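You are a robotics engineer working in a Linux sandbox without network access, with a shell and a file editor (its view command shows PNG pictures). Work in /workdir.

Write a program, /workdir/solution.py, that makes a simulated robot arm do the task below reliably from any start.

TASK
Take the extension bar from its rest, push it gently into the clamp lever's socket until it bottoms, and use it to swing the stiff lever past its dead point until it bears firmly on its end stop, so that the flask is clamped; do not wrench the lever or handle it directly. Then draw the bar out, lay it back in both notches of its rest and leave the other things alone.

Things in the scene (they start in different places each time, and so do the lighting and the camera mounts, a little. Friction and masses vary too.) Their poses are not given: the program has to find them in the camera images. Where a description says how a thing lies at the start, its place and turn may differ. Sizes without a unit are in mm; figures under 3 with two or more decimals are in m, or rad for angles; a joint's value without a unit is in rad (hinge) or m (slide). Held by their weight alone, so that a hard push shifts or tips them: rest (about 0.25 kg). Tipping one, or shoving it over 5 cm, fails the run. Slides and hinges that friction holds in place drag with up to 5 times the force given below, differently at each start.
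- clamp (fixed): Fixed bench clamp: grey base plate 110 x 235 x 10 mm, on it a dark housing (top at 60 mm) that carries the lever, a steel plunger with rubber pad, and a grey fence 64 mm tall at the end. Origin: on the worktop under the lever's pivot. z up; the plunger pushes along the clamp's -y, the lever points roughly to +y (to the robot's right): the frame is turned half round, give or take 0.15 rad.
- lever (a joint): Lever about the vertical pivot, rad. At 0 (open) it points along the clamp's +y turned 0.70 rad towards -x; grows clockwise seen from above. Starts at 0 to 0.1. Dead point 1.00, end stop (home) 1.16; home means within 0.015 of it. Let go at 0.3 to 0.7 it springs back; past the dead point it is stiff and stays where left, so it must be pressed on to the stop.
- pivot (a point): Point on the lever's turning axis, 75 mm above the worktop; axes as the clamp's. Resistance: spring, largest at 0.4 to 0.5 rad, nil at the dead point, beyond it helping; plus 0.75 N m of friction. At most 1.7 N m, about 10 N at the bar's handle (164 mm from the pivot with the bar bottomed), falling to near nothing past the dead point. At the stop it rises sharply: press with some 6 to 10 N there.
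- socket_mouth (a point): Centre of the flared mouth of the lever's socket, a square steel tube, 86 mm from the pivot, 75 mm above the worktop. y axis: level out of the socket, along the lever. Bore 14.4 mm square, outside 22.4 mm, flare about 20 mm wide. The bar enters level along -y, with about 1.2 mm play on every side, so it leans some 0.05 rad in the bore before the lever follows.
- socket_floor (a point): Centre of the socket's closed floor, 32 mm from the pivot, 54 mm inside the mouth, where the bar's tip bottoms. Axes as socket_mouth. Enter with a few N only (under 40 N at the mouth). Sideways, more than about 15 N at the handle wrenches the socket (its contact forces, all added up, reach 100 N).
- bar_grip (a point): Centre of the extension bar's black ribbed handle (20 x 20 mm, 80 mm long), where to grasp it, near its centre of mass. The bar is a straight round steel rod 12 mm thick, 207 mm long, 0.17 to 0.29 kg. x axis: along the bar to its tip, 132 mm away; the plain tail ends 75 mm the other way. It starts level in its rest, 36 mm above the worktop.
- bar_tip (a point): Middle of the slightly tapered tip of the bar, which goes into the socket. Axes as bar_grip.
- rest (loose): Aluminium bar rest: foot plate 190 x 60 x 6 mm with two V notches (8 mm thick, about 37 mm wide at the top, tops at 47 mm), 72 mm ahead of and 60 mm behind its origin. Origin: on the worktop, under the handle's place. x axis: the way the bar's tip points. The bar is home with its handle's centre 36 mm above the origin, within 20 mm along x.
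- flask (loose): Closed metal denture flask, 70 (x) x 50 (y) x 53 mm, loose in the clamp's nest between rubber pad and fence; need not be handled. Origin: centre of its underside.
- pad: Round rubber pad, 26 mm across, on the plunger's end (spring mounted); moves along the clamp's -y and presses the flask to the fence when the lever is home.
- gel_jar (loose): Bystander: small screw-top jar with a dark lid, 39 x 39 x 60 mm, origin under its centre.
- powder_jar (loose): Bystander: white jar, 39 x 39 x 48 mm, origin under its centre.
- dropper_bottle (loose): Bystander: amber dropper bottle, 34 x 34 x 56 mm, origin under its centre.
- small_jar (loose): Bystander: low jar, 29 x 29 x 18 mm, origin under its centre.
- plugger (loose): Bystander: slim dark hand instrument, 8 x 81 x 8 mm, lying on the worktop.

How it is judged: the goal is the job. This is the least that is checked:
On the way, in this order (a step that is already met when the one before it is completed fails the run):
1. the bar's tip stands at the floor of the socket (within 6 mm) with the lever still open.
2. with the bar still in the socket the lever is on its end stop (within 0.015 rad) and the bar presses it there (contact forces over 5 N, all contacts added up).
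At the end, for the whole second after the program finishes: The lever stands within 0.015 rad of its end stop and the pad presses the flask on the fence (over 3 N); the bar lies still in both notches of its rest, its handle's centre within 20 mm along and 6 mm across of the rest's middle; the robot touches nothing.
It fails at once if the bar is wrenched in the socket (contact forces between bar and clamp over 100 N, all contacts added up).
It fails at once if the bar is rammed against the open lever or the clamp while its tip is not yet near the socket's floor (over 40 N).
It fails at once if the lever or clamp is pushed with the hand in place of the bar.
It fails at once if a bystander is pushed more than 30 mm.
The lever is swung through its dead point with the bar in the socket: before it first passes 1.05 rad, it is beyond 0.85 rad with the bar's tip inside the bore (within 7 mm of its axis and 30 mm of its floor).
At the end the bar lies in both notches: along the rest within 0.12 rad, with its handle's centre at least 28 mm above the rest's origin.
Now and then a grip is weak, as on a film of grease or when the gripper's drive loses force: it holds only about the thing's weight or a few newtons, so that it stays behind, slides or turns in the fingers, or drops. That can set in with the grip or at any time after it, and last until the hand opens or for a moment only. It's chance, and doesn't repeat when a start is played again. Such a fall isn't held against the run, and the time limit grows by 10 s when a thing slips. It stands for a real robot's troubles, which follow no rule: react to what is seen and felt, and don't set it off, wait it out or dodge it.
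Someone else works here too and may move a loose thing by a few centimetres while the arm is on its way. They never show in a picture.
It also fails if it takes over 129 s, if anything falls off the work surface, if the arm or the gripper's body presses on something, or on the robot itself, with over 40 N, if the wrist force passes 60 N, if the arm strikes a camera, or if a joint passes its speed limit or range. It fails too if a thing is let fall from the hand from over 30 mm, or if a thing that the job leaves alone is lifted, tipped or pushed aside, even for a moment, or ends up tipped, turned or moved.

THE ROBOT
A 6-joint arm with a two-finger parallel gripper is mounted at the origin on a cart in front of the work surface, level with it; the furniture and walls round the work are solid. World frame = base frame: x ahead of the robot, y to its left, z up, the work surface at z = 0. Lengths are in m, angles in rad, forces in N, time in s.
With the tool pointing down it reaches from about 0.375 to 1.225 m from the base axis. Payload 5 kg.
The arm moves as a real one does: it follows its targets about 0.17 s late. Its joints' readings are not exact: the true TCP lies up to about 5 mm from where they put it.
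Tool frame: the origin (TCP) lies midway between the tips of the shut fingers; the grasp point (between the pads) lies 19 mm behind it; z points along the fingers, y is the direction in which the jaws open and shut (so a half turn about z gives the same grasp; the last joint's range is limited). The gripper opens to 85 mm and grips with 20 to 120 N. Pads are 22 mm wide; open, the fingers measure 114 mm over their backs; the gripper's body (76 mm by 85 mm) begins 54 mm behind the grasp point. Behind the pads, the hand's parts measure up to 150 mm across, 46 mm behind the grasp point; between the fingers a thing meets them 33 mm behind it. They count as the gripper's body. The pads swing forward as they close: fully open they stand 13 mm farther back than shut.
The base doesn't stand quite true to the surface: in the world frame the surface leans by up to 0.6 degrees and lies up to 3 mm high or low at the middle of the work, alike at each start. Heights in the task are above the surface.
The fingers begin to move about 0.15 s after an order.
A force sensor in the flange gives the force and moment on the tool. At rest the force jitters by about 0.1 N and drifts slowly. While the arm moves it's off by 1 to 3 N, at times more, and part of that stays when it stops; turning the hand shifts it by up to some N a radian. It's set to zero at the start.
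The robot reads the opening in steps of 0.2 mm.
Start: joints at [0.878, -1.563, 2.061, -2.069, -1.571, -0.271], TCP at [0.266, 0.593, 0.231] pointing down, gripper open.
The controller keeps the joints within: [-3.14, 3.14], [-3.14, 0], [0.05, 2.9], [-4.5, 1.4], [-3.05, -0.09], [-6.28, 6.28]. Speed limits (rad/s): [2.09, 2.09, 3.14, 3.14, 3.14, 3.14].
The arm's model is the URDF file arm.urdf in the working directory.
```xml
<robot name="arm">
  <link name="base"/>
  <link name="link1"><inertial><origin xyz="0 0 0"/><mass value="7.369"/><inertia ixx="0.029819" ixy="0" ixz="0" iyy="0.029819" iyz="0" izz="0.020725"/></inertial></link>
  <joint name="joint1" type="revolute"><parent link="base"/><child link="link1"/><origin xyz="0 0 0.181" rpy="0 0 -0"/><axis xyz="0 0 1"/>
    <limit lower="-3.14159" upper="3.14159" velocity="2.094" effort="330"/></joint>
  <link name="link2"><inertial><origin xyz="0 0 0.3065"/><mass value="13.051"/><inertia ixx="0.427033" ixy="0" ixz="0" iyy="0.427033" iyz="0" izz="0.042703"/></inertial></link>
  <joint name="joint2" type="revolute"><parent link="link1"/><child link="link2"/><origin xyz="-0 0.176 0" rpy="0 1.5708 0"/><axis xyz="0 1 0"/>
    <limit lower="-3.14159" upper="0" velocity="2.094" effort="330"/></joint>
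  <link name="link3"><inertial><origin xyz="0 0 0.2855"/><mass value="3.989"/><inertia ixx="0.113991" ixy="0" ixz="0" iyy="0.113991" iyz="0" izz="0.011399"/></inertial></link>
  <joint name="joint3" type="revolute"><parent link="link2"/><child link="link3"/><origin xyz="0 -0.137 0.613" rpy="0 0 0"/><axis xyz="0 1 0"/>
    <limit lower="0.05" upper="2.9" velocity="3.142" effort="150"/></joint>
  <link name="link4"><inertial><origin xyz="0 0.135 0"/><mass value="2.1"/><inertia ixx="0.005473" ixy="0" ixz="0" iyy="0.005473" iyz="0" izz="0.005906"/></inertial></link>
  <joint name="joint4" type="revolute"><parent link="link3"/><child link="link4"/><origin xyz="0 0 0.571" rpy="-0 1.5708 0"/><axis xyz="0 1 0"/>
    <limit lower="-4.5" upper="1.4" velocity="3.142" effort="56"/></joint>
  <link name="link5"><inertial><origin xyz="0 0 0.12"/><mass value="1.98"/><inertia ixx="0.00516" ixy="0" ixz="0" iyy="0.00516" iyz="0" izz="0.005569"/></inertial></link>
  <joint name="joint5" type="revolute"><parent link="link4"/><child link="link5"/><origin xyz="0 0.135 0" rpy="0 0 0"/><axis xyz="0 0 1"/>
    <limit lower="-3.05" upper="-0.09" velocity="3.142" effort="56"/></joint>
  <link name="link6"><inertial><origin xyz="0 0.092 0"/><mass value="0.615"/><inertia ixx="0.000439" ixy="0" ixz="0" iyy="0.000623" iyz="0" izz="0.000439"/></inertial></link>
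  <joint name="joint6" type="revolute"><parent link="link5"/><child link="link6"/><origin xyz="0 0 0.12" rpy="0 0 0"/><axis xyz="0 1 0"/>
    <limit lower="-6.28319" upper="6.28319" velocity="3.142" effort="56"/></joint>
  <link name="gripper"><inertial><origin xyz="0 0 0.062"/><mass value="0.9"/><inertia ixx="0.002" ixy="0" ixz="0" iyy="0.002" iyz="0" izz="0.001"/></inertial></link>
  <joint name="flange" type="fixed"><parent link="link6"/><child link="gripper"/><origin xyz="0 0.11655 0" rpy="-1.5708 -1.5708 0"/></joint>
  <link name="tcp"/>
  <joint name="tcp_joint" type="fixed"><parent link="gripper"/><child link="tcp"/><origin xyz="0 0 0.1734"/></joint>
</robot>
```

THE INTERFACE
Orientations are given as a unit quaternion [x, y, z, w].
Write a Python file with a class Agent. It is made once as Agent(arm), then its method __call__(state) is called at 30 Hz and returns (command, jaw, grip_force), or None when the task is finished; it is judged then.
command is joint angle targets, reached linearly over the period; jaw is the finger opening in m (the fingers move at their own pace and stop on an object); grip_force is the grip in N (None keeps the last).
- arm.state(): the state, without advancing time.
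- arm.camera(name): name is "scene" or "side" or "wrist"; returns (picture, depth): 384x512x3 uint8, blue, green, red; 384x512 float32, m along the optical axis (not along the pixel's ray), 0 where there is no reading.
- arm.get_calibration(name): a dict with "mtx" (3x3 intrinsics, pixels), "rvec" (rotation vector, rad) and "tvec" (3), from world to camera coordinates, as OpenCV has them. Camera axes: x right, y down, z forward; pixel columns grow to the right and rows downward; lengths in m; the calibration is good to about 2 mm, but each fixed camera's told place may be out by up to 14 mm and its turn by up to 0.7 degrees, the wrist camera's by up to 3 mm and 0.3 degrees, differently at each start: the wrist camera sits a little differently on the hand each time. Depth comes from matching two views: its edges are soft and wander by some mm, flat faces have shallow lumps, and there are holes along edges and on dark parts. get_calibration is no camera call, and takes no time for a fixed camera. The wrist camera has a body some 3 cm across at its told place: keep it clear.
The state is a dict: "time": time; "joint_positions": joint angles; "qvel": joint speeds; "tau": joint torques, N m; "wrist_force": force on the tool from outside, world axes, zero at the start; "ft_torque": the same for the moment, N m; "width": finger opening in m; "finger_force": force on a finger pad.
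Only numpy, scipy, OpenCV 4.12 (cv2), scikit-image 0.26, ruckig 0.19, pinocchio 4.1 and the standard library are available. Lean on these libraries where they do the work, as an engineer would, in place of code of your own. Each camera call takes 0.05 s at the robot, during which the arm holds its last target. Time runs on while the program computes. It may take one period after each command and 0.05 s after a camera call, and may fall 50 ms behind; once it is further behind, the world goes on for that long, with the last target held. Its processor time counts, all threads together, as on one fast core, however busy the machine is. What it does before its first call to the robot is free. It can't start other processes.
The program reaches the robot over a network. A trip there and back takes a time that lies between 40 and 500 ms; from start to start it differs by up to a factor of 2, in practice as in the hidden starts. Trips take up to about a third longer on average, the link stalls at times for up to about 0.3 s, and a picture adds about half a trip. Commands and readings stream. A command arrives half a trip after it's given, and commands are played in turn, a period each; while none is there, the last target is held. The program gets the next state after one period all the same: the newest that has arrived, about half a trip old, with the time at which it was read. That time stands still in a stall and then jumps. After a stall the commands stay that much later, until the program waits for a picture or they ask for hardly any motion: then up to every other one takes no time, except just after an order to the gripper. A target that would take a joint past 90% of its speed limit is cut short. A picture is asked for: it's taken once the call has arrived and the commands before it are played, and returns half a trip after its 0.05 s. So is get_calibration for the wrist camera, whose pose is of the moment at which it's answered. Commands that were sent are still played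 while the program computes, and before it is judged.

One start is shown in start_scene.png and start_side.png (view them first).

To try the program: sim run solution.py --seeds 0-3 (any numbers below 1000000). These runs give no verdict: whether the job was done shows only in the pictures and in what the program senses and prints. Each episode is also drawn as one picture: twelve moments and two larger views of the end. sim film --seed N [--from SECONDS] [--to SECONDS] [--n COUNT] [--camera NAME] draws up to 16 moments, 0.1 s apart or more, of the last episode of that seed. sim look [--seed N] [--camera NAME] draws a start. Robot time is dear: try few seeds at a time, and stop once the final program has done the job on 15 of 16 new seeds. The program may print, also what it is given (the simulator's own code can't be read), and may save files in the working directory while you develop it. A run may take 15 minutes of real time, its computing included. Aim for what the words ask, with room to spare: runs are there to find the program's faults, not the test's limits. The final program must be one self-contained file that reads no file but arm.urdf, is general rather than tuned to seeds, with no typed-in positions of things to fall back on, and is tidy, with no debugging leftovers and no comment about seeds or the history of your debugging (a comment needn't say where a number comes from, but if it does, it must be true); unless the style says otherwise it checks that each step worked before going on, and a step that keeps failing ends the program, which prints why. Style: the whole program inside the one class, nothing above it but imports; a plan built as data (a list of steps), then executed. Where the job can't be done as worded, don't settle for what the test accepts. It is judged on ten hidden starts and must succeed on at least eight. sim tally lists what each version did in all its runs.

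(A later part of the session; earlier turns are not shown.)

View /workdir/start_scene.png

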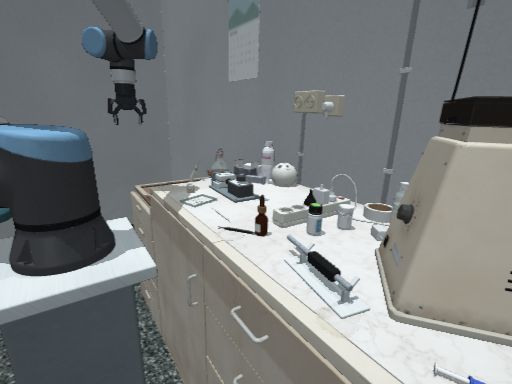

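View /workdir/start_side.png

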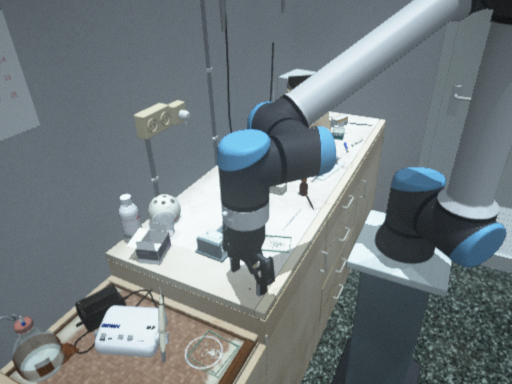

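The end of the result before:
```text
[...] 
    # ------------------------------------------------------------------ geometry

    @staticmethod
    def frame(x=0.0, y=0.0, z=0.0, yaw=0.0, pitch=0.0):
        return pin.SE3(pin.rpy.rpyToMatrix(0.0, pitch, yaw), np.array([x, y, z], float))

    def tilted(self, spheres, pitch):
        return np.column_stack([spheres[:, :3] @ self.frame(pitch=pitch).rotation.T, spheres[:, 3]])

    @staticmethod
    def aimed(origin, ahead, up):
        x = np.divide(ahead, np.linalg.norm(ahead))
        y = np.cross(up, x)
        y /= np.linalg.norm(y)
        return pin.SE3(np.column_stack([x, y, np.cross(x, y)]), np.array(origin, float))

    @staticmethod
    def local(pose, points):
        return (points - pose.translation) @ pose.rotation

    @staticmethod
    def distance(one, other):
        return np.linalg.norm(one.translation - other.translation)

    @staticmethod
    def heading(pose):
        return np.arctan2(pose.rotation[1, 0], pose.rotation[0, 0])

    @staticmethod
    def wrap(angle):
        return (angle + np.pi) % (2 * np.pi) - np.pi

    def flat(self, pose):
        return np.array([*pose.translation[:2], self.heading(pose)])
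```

View /workdir/pics/film_121_300.png

```bash
cd /workdir && sed -n 300,716p solution.py
```

```bash
cd /workdir && sim tally | tail -30
```

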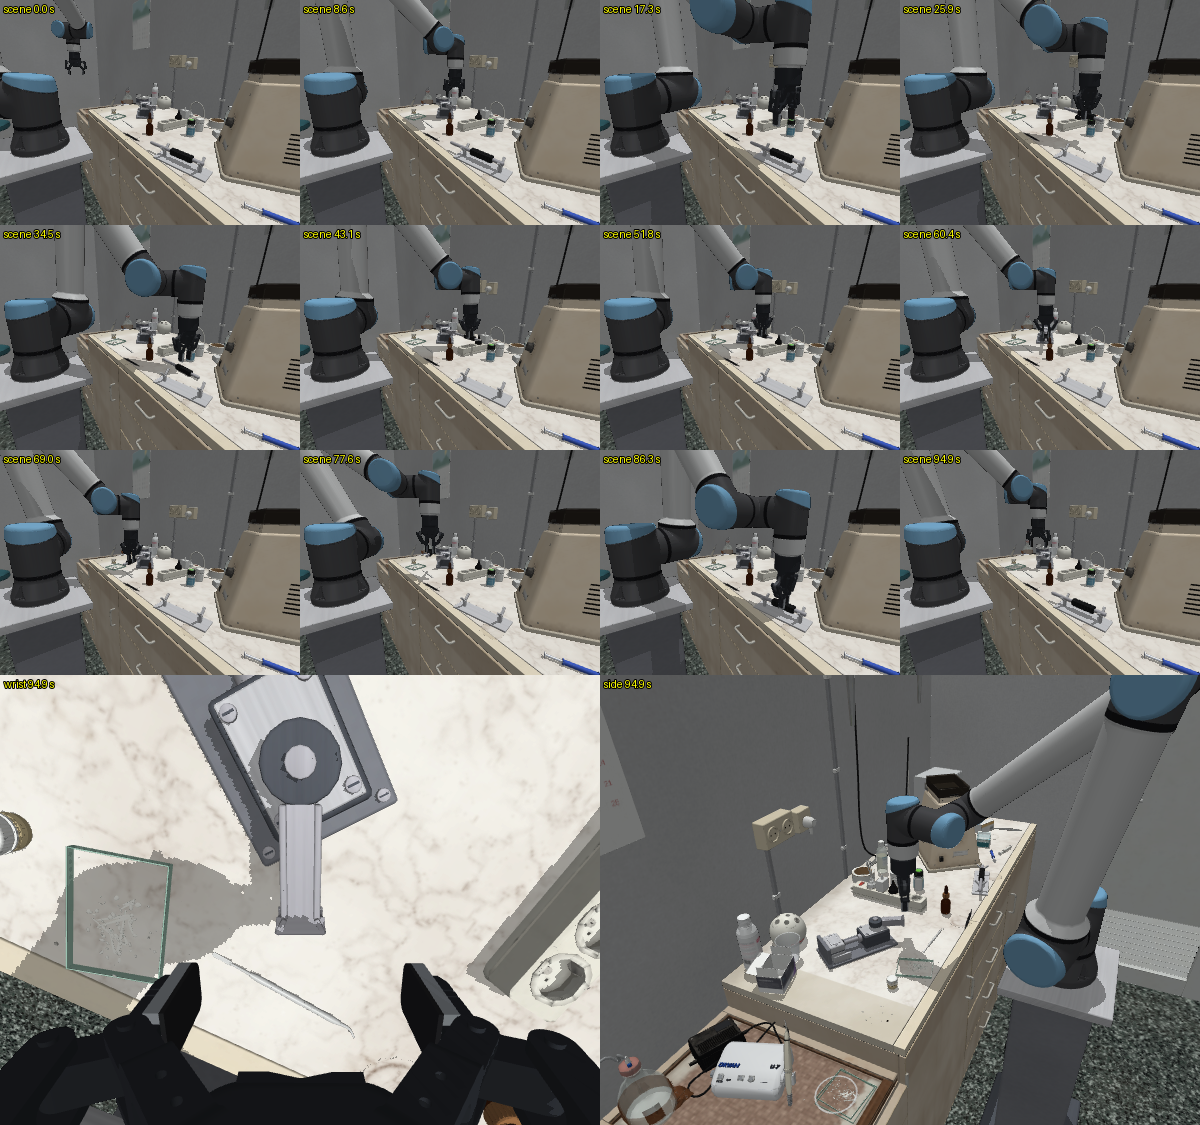

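```text
        self.require(bottomed, "the socket's floor was not felt")

    def swing_lever(self):
        """Swing briskly past the dead point, creep on to the stop, press on it, then take the load off."""
        start, depth, pitch = self.angle, self.depth() - 0.001, self.swing_pitch()
        torques = []

        def pose(angle):
            self.angle = angle
            yaw = -self.SWING_LEAN * min(1.0, (angle - start) / 0.04)
            return self.in_socket(angle, depth, (pitch, yaw)) * self.hold.inverse()

        def resisted():
            torque = self.lever_torque()
            self.require(torque < self.MAX_TORQUE, f"the lever resists with {torque:.1f} N m")
            if self.angle > max(self.DEAD_POINT, start + 0.04):
                torques.append(torque)
            return self.angle > self.HOME and torque > max(min(torques, default=torque) + 0.2, 0.6)

        yield from self.move(pose(start), 0.01)
        yield from self.zero_forces()
        try:
            yield from self.follow(pose, start, max(start, self.HOME - 0.01), 0.22, 0.25, resisted)
            stopped = yield from self.follow(pose, self.angle, self.HOME + 0.10, 0.014, 0.25, resisted)
            self.require(stopped, "no end stop was felt")
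            firm = max(self.PRESS_TORQUE, min(torques) + 0.5)
            for _ in range(4):
                yield from self.settle()
                shortfall = firm - self.lever_torque()
                if shortfall < 0.1:
                    break
                yield from self.follow(pose, self.angle, self.angle + shortfall / self.STOP_STIFFNESS, 0.02, 0.25)
            self.require(shortfall < 0.1, "the lever does not bear firmly on its stop")
        except self.Trouble:
            self.grip_trusted = False
            if self.hold is not None and self.SPRING_ZONE[0] < self.angle < self.SPRING_ZONE[1]:
                yield from self.follow(pose, self.angle, max(start, self.SPRING_ZONE[0]), 0.3, 0.6)
            raise
        self.angle = self.HOME
        yield from self.move_bar(self.in_socket(self.HOME, depth), 0.02)
        view = yield from self.look()
        self.require(abs(self.socket_angle(view) - self.HOME) < 0.03, "the lever has stopped short of home")
        self.clamped = self.lever_known = True
        yield from self.check_hold(view)

    def draw_bar(self):
        yield from self.slide(self.depth(), self.STAND_OFF, self.slide_lean(self.angle), 0.02)
        yield from self.check_hold()

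    def lay_bar(self):
        """Find the rest anew from above, lay the bar in it and see that it lies there."""
        yield from self.carry(self.rest * self.frame(x=0.02, z=self.REST_HEIGHT))
        for _ in range(5):
            view = yield from self.check_hold()
            rest = self.fit_rest(view, self.rest)
            if rest is None:
                yield from self.move_bar(self.rest * self.frame(0.02, -0.03, 0.22))
                continue
            still, self.rest = self.distance(rest, self.rest) < 0.004, rest
            hover = self.rest * self.frame(x=0.015, z=self.REST_HEIGHT + 0.04)
            if still and self.distance(self.bar, hover) < 0.005:
                break
            yield from self.move_bar(hover, 0.15)
        else:
            raise self.Trouble("the rest is not seen clearly")
        yield from self.lower_into_rest()
        yield from self.release()
        view = yield from self.look()
        self.rest = self.fit_rest(view, self.rest) or self.rest
        bar = self.spot_bar(view)
        self.require(bar is not None, "the bar is not in sight")
        self.bar = bar
        self.require(self.bar_is_home(), "it does not lie in both notches")

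    def inspect_lever(self):
        yield from self.measure_lever()
        self.clamped = self.angle > self.HOME - 0.015
        self.require(self.clamped, f"it stands at {self.angle:.3f} rad")

    # ------------------------------------------------------------------ handling the bar

    def choose_grip(self, view):
        """The tool's pose in the bar's frame: mid-handle if the fingers fit there, their tips clear of the worktop."""
        reach = self.GRASP_DEPTH * np.cos(self.tilt) + self.HALF_PAD * np.sin(self.tilt)
        lift = max(0.0, reach + 0.004 - self.local(view.bench, self.bar.translation)[2])
        tops = view.points[self.raised(view)]
        x, y, _ = self.local(self.bar, tops).T
        beside = (np.abs(y) > self.NARROW / 2) & (np.hypot(x, y) < 0.10)
        neighbours = spatial.KDTree(self.columns(tops[beside], 0.0), balanced_tree=False)
        fingers = self.tilted(self.FINGERS, self.tilt)
        fingers[:, 1] += np.sign(fingers[:, 1]) * (self.NARROW / 2 - self.HALF_WIDTH)

        def merit(shift):
            pose = self.bar * self.frame(x=shift, z=lift)
            return self.clearance(neighbours, fingers, [pose], 0.003) - 0.05 * abs(shift)

        shift = max((0.0, 0.015, -0.015, 0.028, -0.028), key=merit)
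        return self.frame(x=shift, z=lift, pitch=self.tilt) * self.frame(z=-self.GRASP_DEPTH) * self.DOWN

    def check_hold(self, view=None, slack=1.0):
        """See that the bar has not slid or turned in the fingers."""
        if view is None:
            view = yield from self.look()
        hold = self.measure_hold(view)
        self.require(hold is not None, "the bar is not seen in the hand")
        change = self.hold.actInv(hold)
        slid, turned = np.hypot(*change.translation[::2]), abs(change.rotation[2, 0])
        seated = self.seated()
        self.require(slid < 0.002 * slack and turned < (0.06 if seated else 0.02 * slack),
                     f"the bar has slid {slid * 1000:.1f} mm and turned {turned:.2f} rad in the fingers")
        if not seated:
            self.hold = hold
        self.bar = view.hand * self.hold
        return view

    def watch_grip(self):
        """Track the held bar, and break off as soon as the fingers lose it or go slack."""
        if self.hold is None:
            return
        width = self.state["width"]
        self.weak_ticks = self.weak_ticks + 1 if self.state["finger_force"] < self.SLACK_GRIP else 0
        if width < self.ROD_RADIUS:
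            self.hold = None
            raise self.Trouble("the bar has left the fingers")
        self.bar = self.hand * self.hold
        if self.grip_trusted:
            self.require(abs(width - 2 * self.HALF_WIDTH) < 0.004, "the handle has shifted between the fingers")
            self.require(self.weak_ticks < 4, "the grip has gone slack")

    def release(self):
        self.hold, self.jaw = None, max(self.NARROW, self.state["width"])
        yield from self.wait(1.5 + self.trip, until=lambda: self.state["width"] > self.jaw - 0.004)
        self.require(self.state["width"] > self.NARROW - 0.008, "the fingers do not open")
        yield from self.move(self.frame(z=0.045) * self.target, 0.15)
        self.jaw = self.WIDE
        yield from self.move(self.frame(z=0.055) * self.target)

    def lower_into_rest(self):
        yield from self.move_bar(self.rest * self.frame(z=self.REST_HEIGHT + 0.0025), 0.06)
        yield from self.zero_forces()
        yield from self.touch(self.rest * self.frame(z=self.REST_HEIGHT - 0.002), lambda: self.bar_force()[2] > 1.5)

    def back_out(self):
        """If the tip may be caught in or under the socket, pull the bar level back until it is free."""
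        if self.depth() > self.STAND_OFF and self.tip()[2] < self.SOCKET_HEIGHT + 0.02:
            back = self.bar.rotation[:, 0] * (self.STAND_OFF - self.depth())
            yield from self.move(self.frame(*back[:2], 0.001) * self.target, 0.02)

    def set_bar_down(self, rest):
        """Put a badly held bar in its rest if that is seen right below, or else on clear worktop."""
        if rest is not None and -0.35 < self.hold.rotation[2, 0] < 0.2:
            x, y, z = self.local(rest, self.bar.translation)
            if np.hypot(x, y) < 0.03:
                self.rest = rest
                yield from self.move_bar(rest * self.frame(z=max(z, self.REST_HEIGHT + 0.015)), 0.05)
                yield from self.lower_into_rest()
                return
        yield from self.back_out()
        # How far the bar reaches beyond the fingertips: at its ends, and between the pads.
        ends = [self.hold.act(np.array([x, 0, 0])) for x in (-self.TAIL, self.TIP)]
        droop = max(end[2] for end in ends) + self.GRASP_DEPTH
        sunk = np.interp(0.0, *np.transpose(ends)[::2]) + self.HALF_WIDTH
        upright = self.frame(z=-self.GRASP_DEPTH) * self.DOWN
        spot = self.clear_spot() * self.frame(z=self.GRASP_DEPTH + 0.006 + max(0.0, sunk))
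        yield from self.carry(spot, upright.inverse(), max(0.0, droop))
        yield from self.move(spot * upright, 0.06)

    def carry(self, goal, hold=None, droop=0.0):
        """Bring the bar above the goal, over as bare a stretch of worktop as there is."""
        hold = hold or self.hold
        start = self.target * hold
        first, last = self.flat(start), self.flat(goal)
        last[2] = first[2] + self.wrap(last[2] - first[2])
        low, high = np.minimum(first, last) - 0.08, np.maximum(first, last) + 0.08
        vias = np.array([first, *product(np.arange(low[0], high[0], 0.02), np.arange(low[1], high[1], 0.02),
                                         (first[2], last[2]))])
        routes = np.concatenate([np.linspace(first, vias, 12), np.linspace(vias, last, 12)])
        legs = np.linalg.norm(np.diff(routes * [1, 1, 0.1], axis=0), axis=2)
        hazard = self.under_bar(self.obstacles(0.04, unseen=0.2), routes).mean(axis=2)
        best = np.argmin((legs * (hazard[1:] + 0.015)).sum(axis=0))
        # Small things may have been moved since they were mapped, so they get the wider berth.
        heights = np.maximum(self.obstacles(0.02), np.minimum(self.obstacles(0.05), 0.11))
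        height = self.under_bar(heights, routes[:, best]).max() + 0.035 + droop
        height = max(height, goal.translation[2] + 0.05)
        rise = self.frame(z=max(0.0, height - start.translation[2])) * start
        via = self.frame(*vias[best, :2], height, vias[best, 2])
        arrival = self.frame(z=height - goal.translation[2]) * goal
        for pose in (rise, via, arrival) if best else (rise, arrival):
            yield from self.move(pose * hold.inverse(), 0.25)

    def clear_spot(self):
        """The nearest place where the bar can lie on bare worktop with room for the fingers."""
        here = self.flat(self.bar)
        steps = np.arange(-0.4, 0.4, 0.02)
        offsets = np.array(list(product(steps, steps, np.arange(-1.6, 1.7, 0.2))))
        places = here + offsets
        crowding = sum(self.under_bar(self.obstacles(margin, unseen=0.1), places).max(axis=1) > 0
                       for margin in (0.02, 0.035, 0.05))
        # The hand is wide enough to meet tall things beside the handle, and the wrist to meet the wall.
        crowding += 3 * (self.under(self.obstacles(0.09), places[:, :2]) > 0.05)
        wrists = np.column_stack([places[:, :2], np.full(len(places), 0.34)])
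        crowding += 3 * np.isfinite(self.surroundings.query(wrists, distance_upper_bound=0.10)[0])
        x, y, yaw = places[np.argmin(crowding + np.linalg.norm(offsets * [1, 1, 0.1], axis=1))]
        bench = min(self.clamp, self.rest, key=lambda pose: self.distance(pose, self.bar))
        return self.frame(x, y, -self.local(bench, np.array([x, y, 0.0]))[2], yaw)

    def bar_is_home(self):
        bar = self.rest.actInv(self.bar)
        offset = np.abs(bar.translation - [0, 0, self.REST_HEIGHT])
        return bool(np.all(offset < [0.012, 0.004, 0.004])) and bar.rotation[0, 0] > np.cos(0.05)

    # ------------------------------------------------------------------ the lever and its socket

    def lever(self, angle):
        """The lever's frame at an angle: on the worktop under the pivot, x from the mouth inwards."""
        return self.clamp * self.frame(yaw=self.OPEN_TURN - angle)

    def place_lever(self, lever):
        self.angle = self.OPEN_TURN - self.heading(self.clamp.actInv(lever))
        self.clamp = lever * self.frame(yaw=self.angle - self.OPEN_TURN)

    def view_lever(self, angle, yaws):
        """Find the lever from close above, with the hand turned as for the given lever angle."""
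        yield from self.travel(self.lever(angle) * self.frame(x=-0.09, z=0.125) * self.DOWN)
        view = yield from self.look()
        lever = self.fit_lever(view, yaws, self.clamp.translation)
        self.require(lever is not None, "the lever is not seen")
        return view, lever

    def tip(self):
        """The bar's tip in the clamp's frame."""
        return self.local(self.clamp, self.bar.act(np.array([self.TIP, 0, 0])))

    def depth(self):
        """How far the bar's tip is inside the circle on which the socket's mouth moves."""
        return self.MOUTH - np.hypot(*self.tip()[:2])

    def seated(self):
        return self.depth() > self.SAFE_DEPTH and abs(self.tip()[2] - self.SOCKET_HEIGHT) < 0.008

    def in_socket(self, angle, depth, lean=(0.0, 0.0)):
        """The bar's pose with its tip at a depth; its lean (pitch, yaw) shrinks to what the bore allows."""
        engaged = max(depth - self.FLARE, 1e-6)
        pitch, yaw = np.clip(lean, -self.USABLE_PLAY / engaged, self.USABLE_PLAY / engaged)
        middle = self.frame(depth - engaged / 2 - self.MOUTH, 0, self.SOCKET_HEIGHT, yaw, pitch)
        return self.lever(angle) * middle * self.frame(x=engaged / 2 - self.TIP)

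    def least_lean(self, leans, path, complaint):
        """The least of the leans that keeps the bar and the hand well clear along a path of poses."""
        ample = 0.012
        body = np.vstack([self.BAR, self.tilted(self.FINGERS, self.tilt), self.tilted(self.WRIST, self.tilt)])
        best = (-np.inf, None, None)
        for lean in sorted(leans, key=np.linalg.norm):
            gap = self.clearance(self.surroundings, body, path(lean), ample)
            best = max(best, (gap - 0.015 * np.linalg.norm(lean), gap, lean))
            if gap == ample:
                break
        self.require(best[1] > 0.0, complaint)
        return best[2]

    def slide_lean(self, angle, outermost=STAND_OFF):
        depths = np.linspace(outermost, self.BORE_DEPTH, 17)
        leans = product((0.0, 0.06, 0.12, 0.2), (0.0, -0.02, 0.02, -0.04, 0.04, -0.08, 0.08, -0.13, 0.13))
        return self.least_lean(leans, lambda lean: [self.in_socket(angle, depth, lean) for depth in depths],
                               f"something stands in line with the socket when the lever is at {angle:.2f} rad")

    def swing_pitch(self):
        angles = np.linspace(self.angle + 0.04, self.HOME + 0.04, 90)
        leans = [(pitch, -self.SWING_LEAN) for pitch in (0.0, 0.035)]
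        return self.least_lean(leans, lambda lean: [self.in_socket(angle, self.BORE_DEPTH, lean) for angle in angles],
                               "something stands in the arc that the bar must sweep")[0]

    def slide(self, start, end, lean, speed):
        """Move the bar along the bore, giving way to sideways forces; look at the grip midway."""
        nominal = self.clamp
        give = np.zeros(3)

        def pose(depth):
            force = self.bar_force()
            excess = force - np.clip(force, [-np.inf, -1.5, -2.5], [np.inf, 1.5, 2.5])
            give[:] = np.clip(give + 1.5e-4 * self.PERIOD * excess, -0.002, 0.002)
            self.clamp = self.frame(*(self.bar.rotation @ give)) * nominal
            return self.in_socket(self.angle, depth, lean) * self.hold.inverse()

        yield from self.move_bar(self.in_socket(self.angle, start, lean), 0.015, limit=15.0)
        yield from self.zero_forces()
        passes_midway = min(start, end) < self.MIDWAY < max(start, end)
        for here, there in pairwise((start, self.MIDWAY, end) if passes_midway else (start, end)):
            if (yield from self.follow(pose, here, there, speed, 0.05, lambda: np.linalg.norm(self.bar_force()) > 9.0)):
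                yield from self.move(self.hand, 0.03)
                raise self.Trouble("the bar binds")
            if there != end:
                yield from self.check_hold()

    # ------------------------------------------------------------------ forces

    def zero_forces(self):
        yield from self.settle()
        self.tare = np.mean(self.wrenches, axis=0)

    def bar_wrench(self):
        """Force and moment on the tool since the last zeroing, in the held bar's axes."""
        return (np.mean(self.wrenches, axis=0) - self.tare) @ self.hold.rotation

    def bar_force(self):
        """The force on the bar; its level parts come from the moments, which drift far less."""
        force, moment = self.bar_wrench()
        arm = self.local(self.hold, self.SENSOR)[2]
        return np.array([-moment[1] / arm, moment[0] / arm, force[2]])

    def lever_torque(self):
        """The torque about the pivot with which the lever resists being closed."""
        radius = self.MOUTH - self.depth() + self.TIP - self.local(self.hold, self.SENSOR)[0]
        return self.bar_wrench()[1, 2] - radius * self.bar_force()[1]

    # ------------------------------------------------------------------ motion

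    def forward(self, joints):
        pin.framesForwardKinematics(self.model, self.data, np.asarray(joints, float))
        return self.data.oMf[self.tcp].copy()

    def command(self, pose):
        """Spend one period on the way to a tool pose."""
        self.watch_grip()
        joints = self.joints.copy()
        for _ in range(4):
            error = pin.log6(self.forward(joints).actInv(pose)).vector
            joints += np.linalg.solve(pin.computeFrameJacobian(self.model, self.data, joints, self.tcp), error)
        inside = np.minimum(joints - self.model.lowerPositionLimit, self.model.upperPositionLimit - joints)
        self.require(inside.min() > 0.03 and np.abs(joints - self.joints).max() < 0.1, "the pose is out of reach")
        self.joints, self.target = joints, pose
        yield

    def wait(self, seconds, until=lambda: False):
        end = self.state["time"] + seconds
        while self.state["time"] < end and not until():
            yield from self.command(self.target)

    def settle(self):
        """Wait until the readings show the arm at its last target."""
        yield from self.wait(self.trip + 0.35)

    def follow(self, path, start, end, speed, acceleration, stop=lambda: False):
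        """Run a path's parameter smoothly from start to end; True if the stop condition cut it short."""
        limits = ruckig.InputParameter(1)
        limits.current_position, limits.target_position = [start], [end]
        limits.max_velocity, limits.max_acceleration, limits.max_jerk = [speed], [acceleration], [7 * acceleration]
        trajectory = ruckig.Trajectory(1)
        ruckig.Ruckig(1).calculate(limits, trajectory)
        for time in np.arange(0.0, trajectory.duration, self.PERIOD) + self.PERIOD:
            yield from self.command(path(trajectory.at_time(min(time, trajectory.duration))[0][0]))
            if stop():
                return True
        return False

    def glide(self, goal, speed, stop):
        """Move the tool in a straight line, turning it evenly."""
        start = self.target
        shift, turn = goal.translation - start.translation, pin.log3(start.rotation.T @ goal.rotation)
        length = max(np.linalg.norm(shift), 0.25 * np.linalg.norm(turn), 1e-6)

        def pose(done):
            return pin.SE3(start.rotation @ pin.exp3(turn * done / length), start.translation + shift * done / length)

        return (yield from self.follow(pose, 0.0, length, speed, 0.7, stop))

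    def move(self, goal, speed=0.35, limit=22.0):
        """A move on which nothing should be met: back off if the force grows beyond the limit."""
        allowed = np.linalg.norm(self.wrenches[-1][0]) + limit
        if (yield from self.glide(goal, speed, lambda: np.linalg.norm(self.wrenches[-1][0]) > allowed)):
            yield from self.glide(self.hand, 0.35, lambda: False)
            raise self.Trouble("the hand has met something")

    def move_bar(self, goal, speed=0.3, limit=22.0):
        yield from self.move(goal * self.hold.inverse(), speed, limit)

    def touch(self, goal, felt):
        """Creep the bar towards a goal until contact is felt, and stay where that was."""
        touched = yield from self.glide(goal * self.hold.inverse(), 0.001, felt)
        if not touched:
            yield from self.wait(self.trip + 0.2, until=felt)
            touched = felt()
        if touched:
            yield from self.glide(self.hand, 0.01, lambda: False)
        return touched

    def travel(self, goal):
        """Move the empty hand, over the top of whatever stands between."""
        start, end = self.target.translation, goal.translation
        if np.linalg.norm((end - start)[:2]) > 0.05:
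            height = self.under(self.obstacles(0.06), np.linspace(start, end, 30)[:, :2]).max() + 0.025
            if start[2] < height:
                yield from self.move(self.frame(z=height - start[2]) * self.target)
            if end[2] < height:
                yield from self.move(self.frame(z=height - end[2]) * goal)
        yield from self.move(goal)

    # ------------------------------------------------------------------ the map of the bench

    def survey(self, x, y, z=STATION_HEIGHT):
        """Look down from a place and enter what is seen in the map."""
        yield from self.travel(self.frame(x, y, z, np.pi / 2) * self.DOWN)
        view = yield from self.look()
        seen = view.solid & (view.height > -0.01)
        heights = np.where(self.raised(view), np.maximum(view.height, self.LOW_THING), 0.0)
        np.fmax.at(self.clutter, self.cells(view.points[seen][:, :2]), heights[seen])
        return view

    @staticmethod
    def raised(view):
        """The pixels on anything that lies on the worktop, however slim."""
        return ndimage.binary_opening(view.solid & (cv2.medianBlur(view.height, 3) > 0.003))

    def cells(self, xy):
        index = np.clip(((xy - self.MAP_CORNER) / self.MAP_CELL).astype(int), 0, np.array(self.MAP_SHAPE) - 1)
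        return index[..., 0], index[..., 1]
```

```text
versions 1-14: 38 runs
version 15, dev/dbg.py: 2 runs, on seeds 19-20; peak wrist force 17 N, highest fall 0 mm, largest shift of a thing to be left alone 0 mm
version 16, dev/dbg.py: 3 runs, on seeds 17,105,113; peak wrist force 2 N, highest fall 0 mm, largest shift of a thing to be left alone 0 mm
version 17, solution.py: 16 runs, on seeds 100-115; peak wrist force 17 N, highest fall 0 mm, largest shift of a thing to be left alone 0 mm
version 18, dev/dbg.py: 4 runs, on seeds 105,201,206,209; peak wrist force 16 N, highest fall 0 mm, largest shift of a thing to be left alone 0 mm
version 19, solution.py: 16 runs, on seeds 200-215; peak wrist force 29 N, highest fall 3 mm, largest shift of a thing to be left alone 30 mm
version 20, dev/dbg.py: 1 runs, on seeds 215; peak wrist force 15 N, highest fall 3 mm, largest shift of a thing to be left alone 0 mm
version 21, dev/dbg.py: 4 runs, on seeds 207,301,309,312; peak wrist force 21 N, highest fall 0 mm, largest shift of a thing to be left alone 0 mm
version 22, solution.py: 16 runs, on seeds 300-315; peak wrist force 61 N, highest fall 5 mm, largest shift of a thing to be left alone 0 mm
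version 23, dev/pre.py: 1 runs, on seeds 305; peak wrist force 1 N, highest fall 0 mm, largest shift of a thing to be left alone 0 mm
version 24, solution.py: 16 runs, on seeds 400-415; peak wrist force 17 N, highest fall 3 mm, largest shift of a thing to be left alone 0 mm
version 25, dev/pre.py: 3 runs, on seeds 400,404,408; peak wrist force 1 N, highest fall 0 mm, largest shift of a thing to be left alone 0 mm
version 26, dev/dbg.py: 1 runs, on seeds 300; peak wrist force 14 N, highest fall 6 mm, largest shift of a thing to be left alone 0 mm
The program as it stands hasn't run.
```

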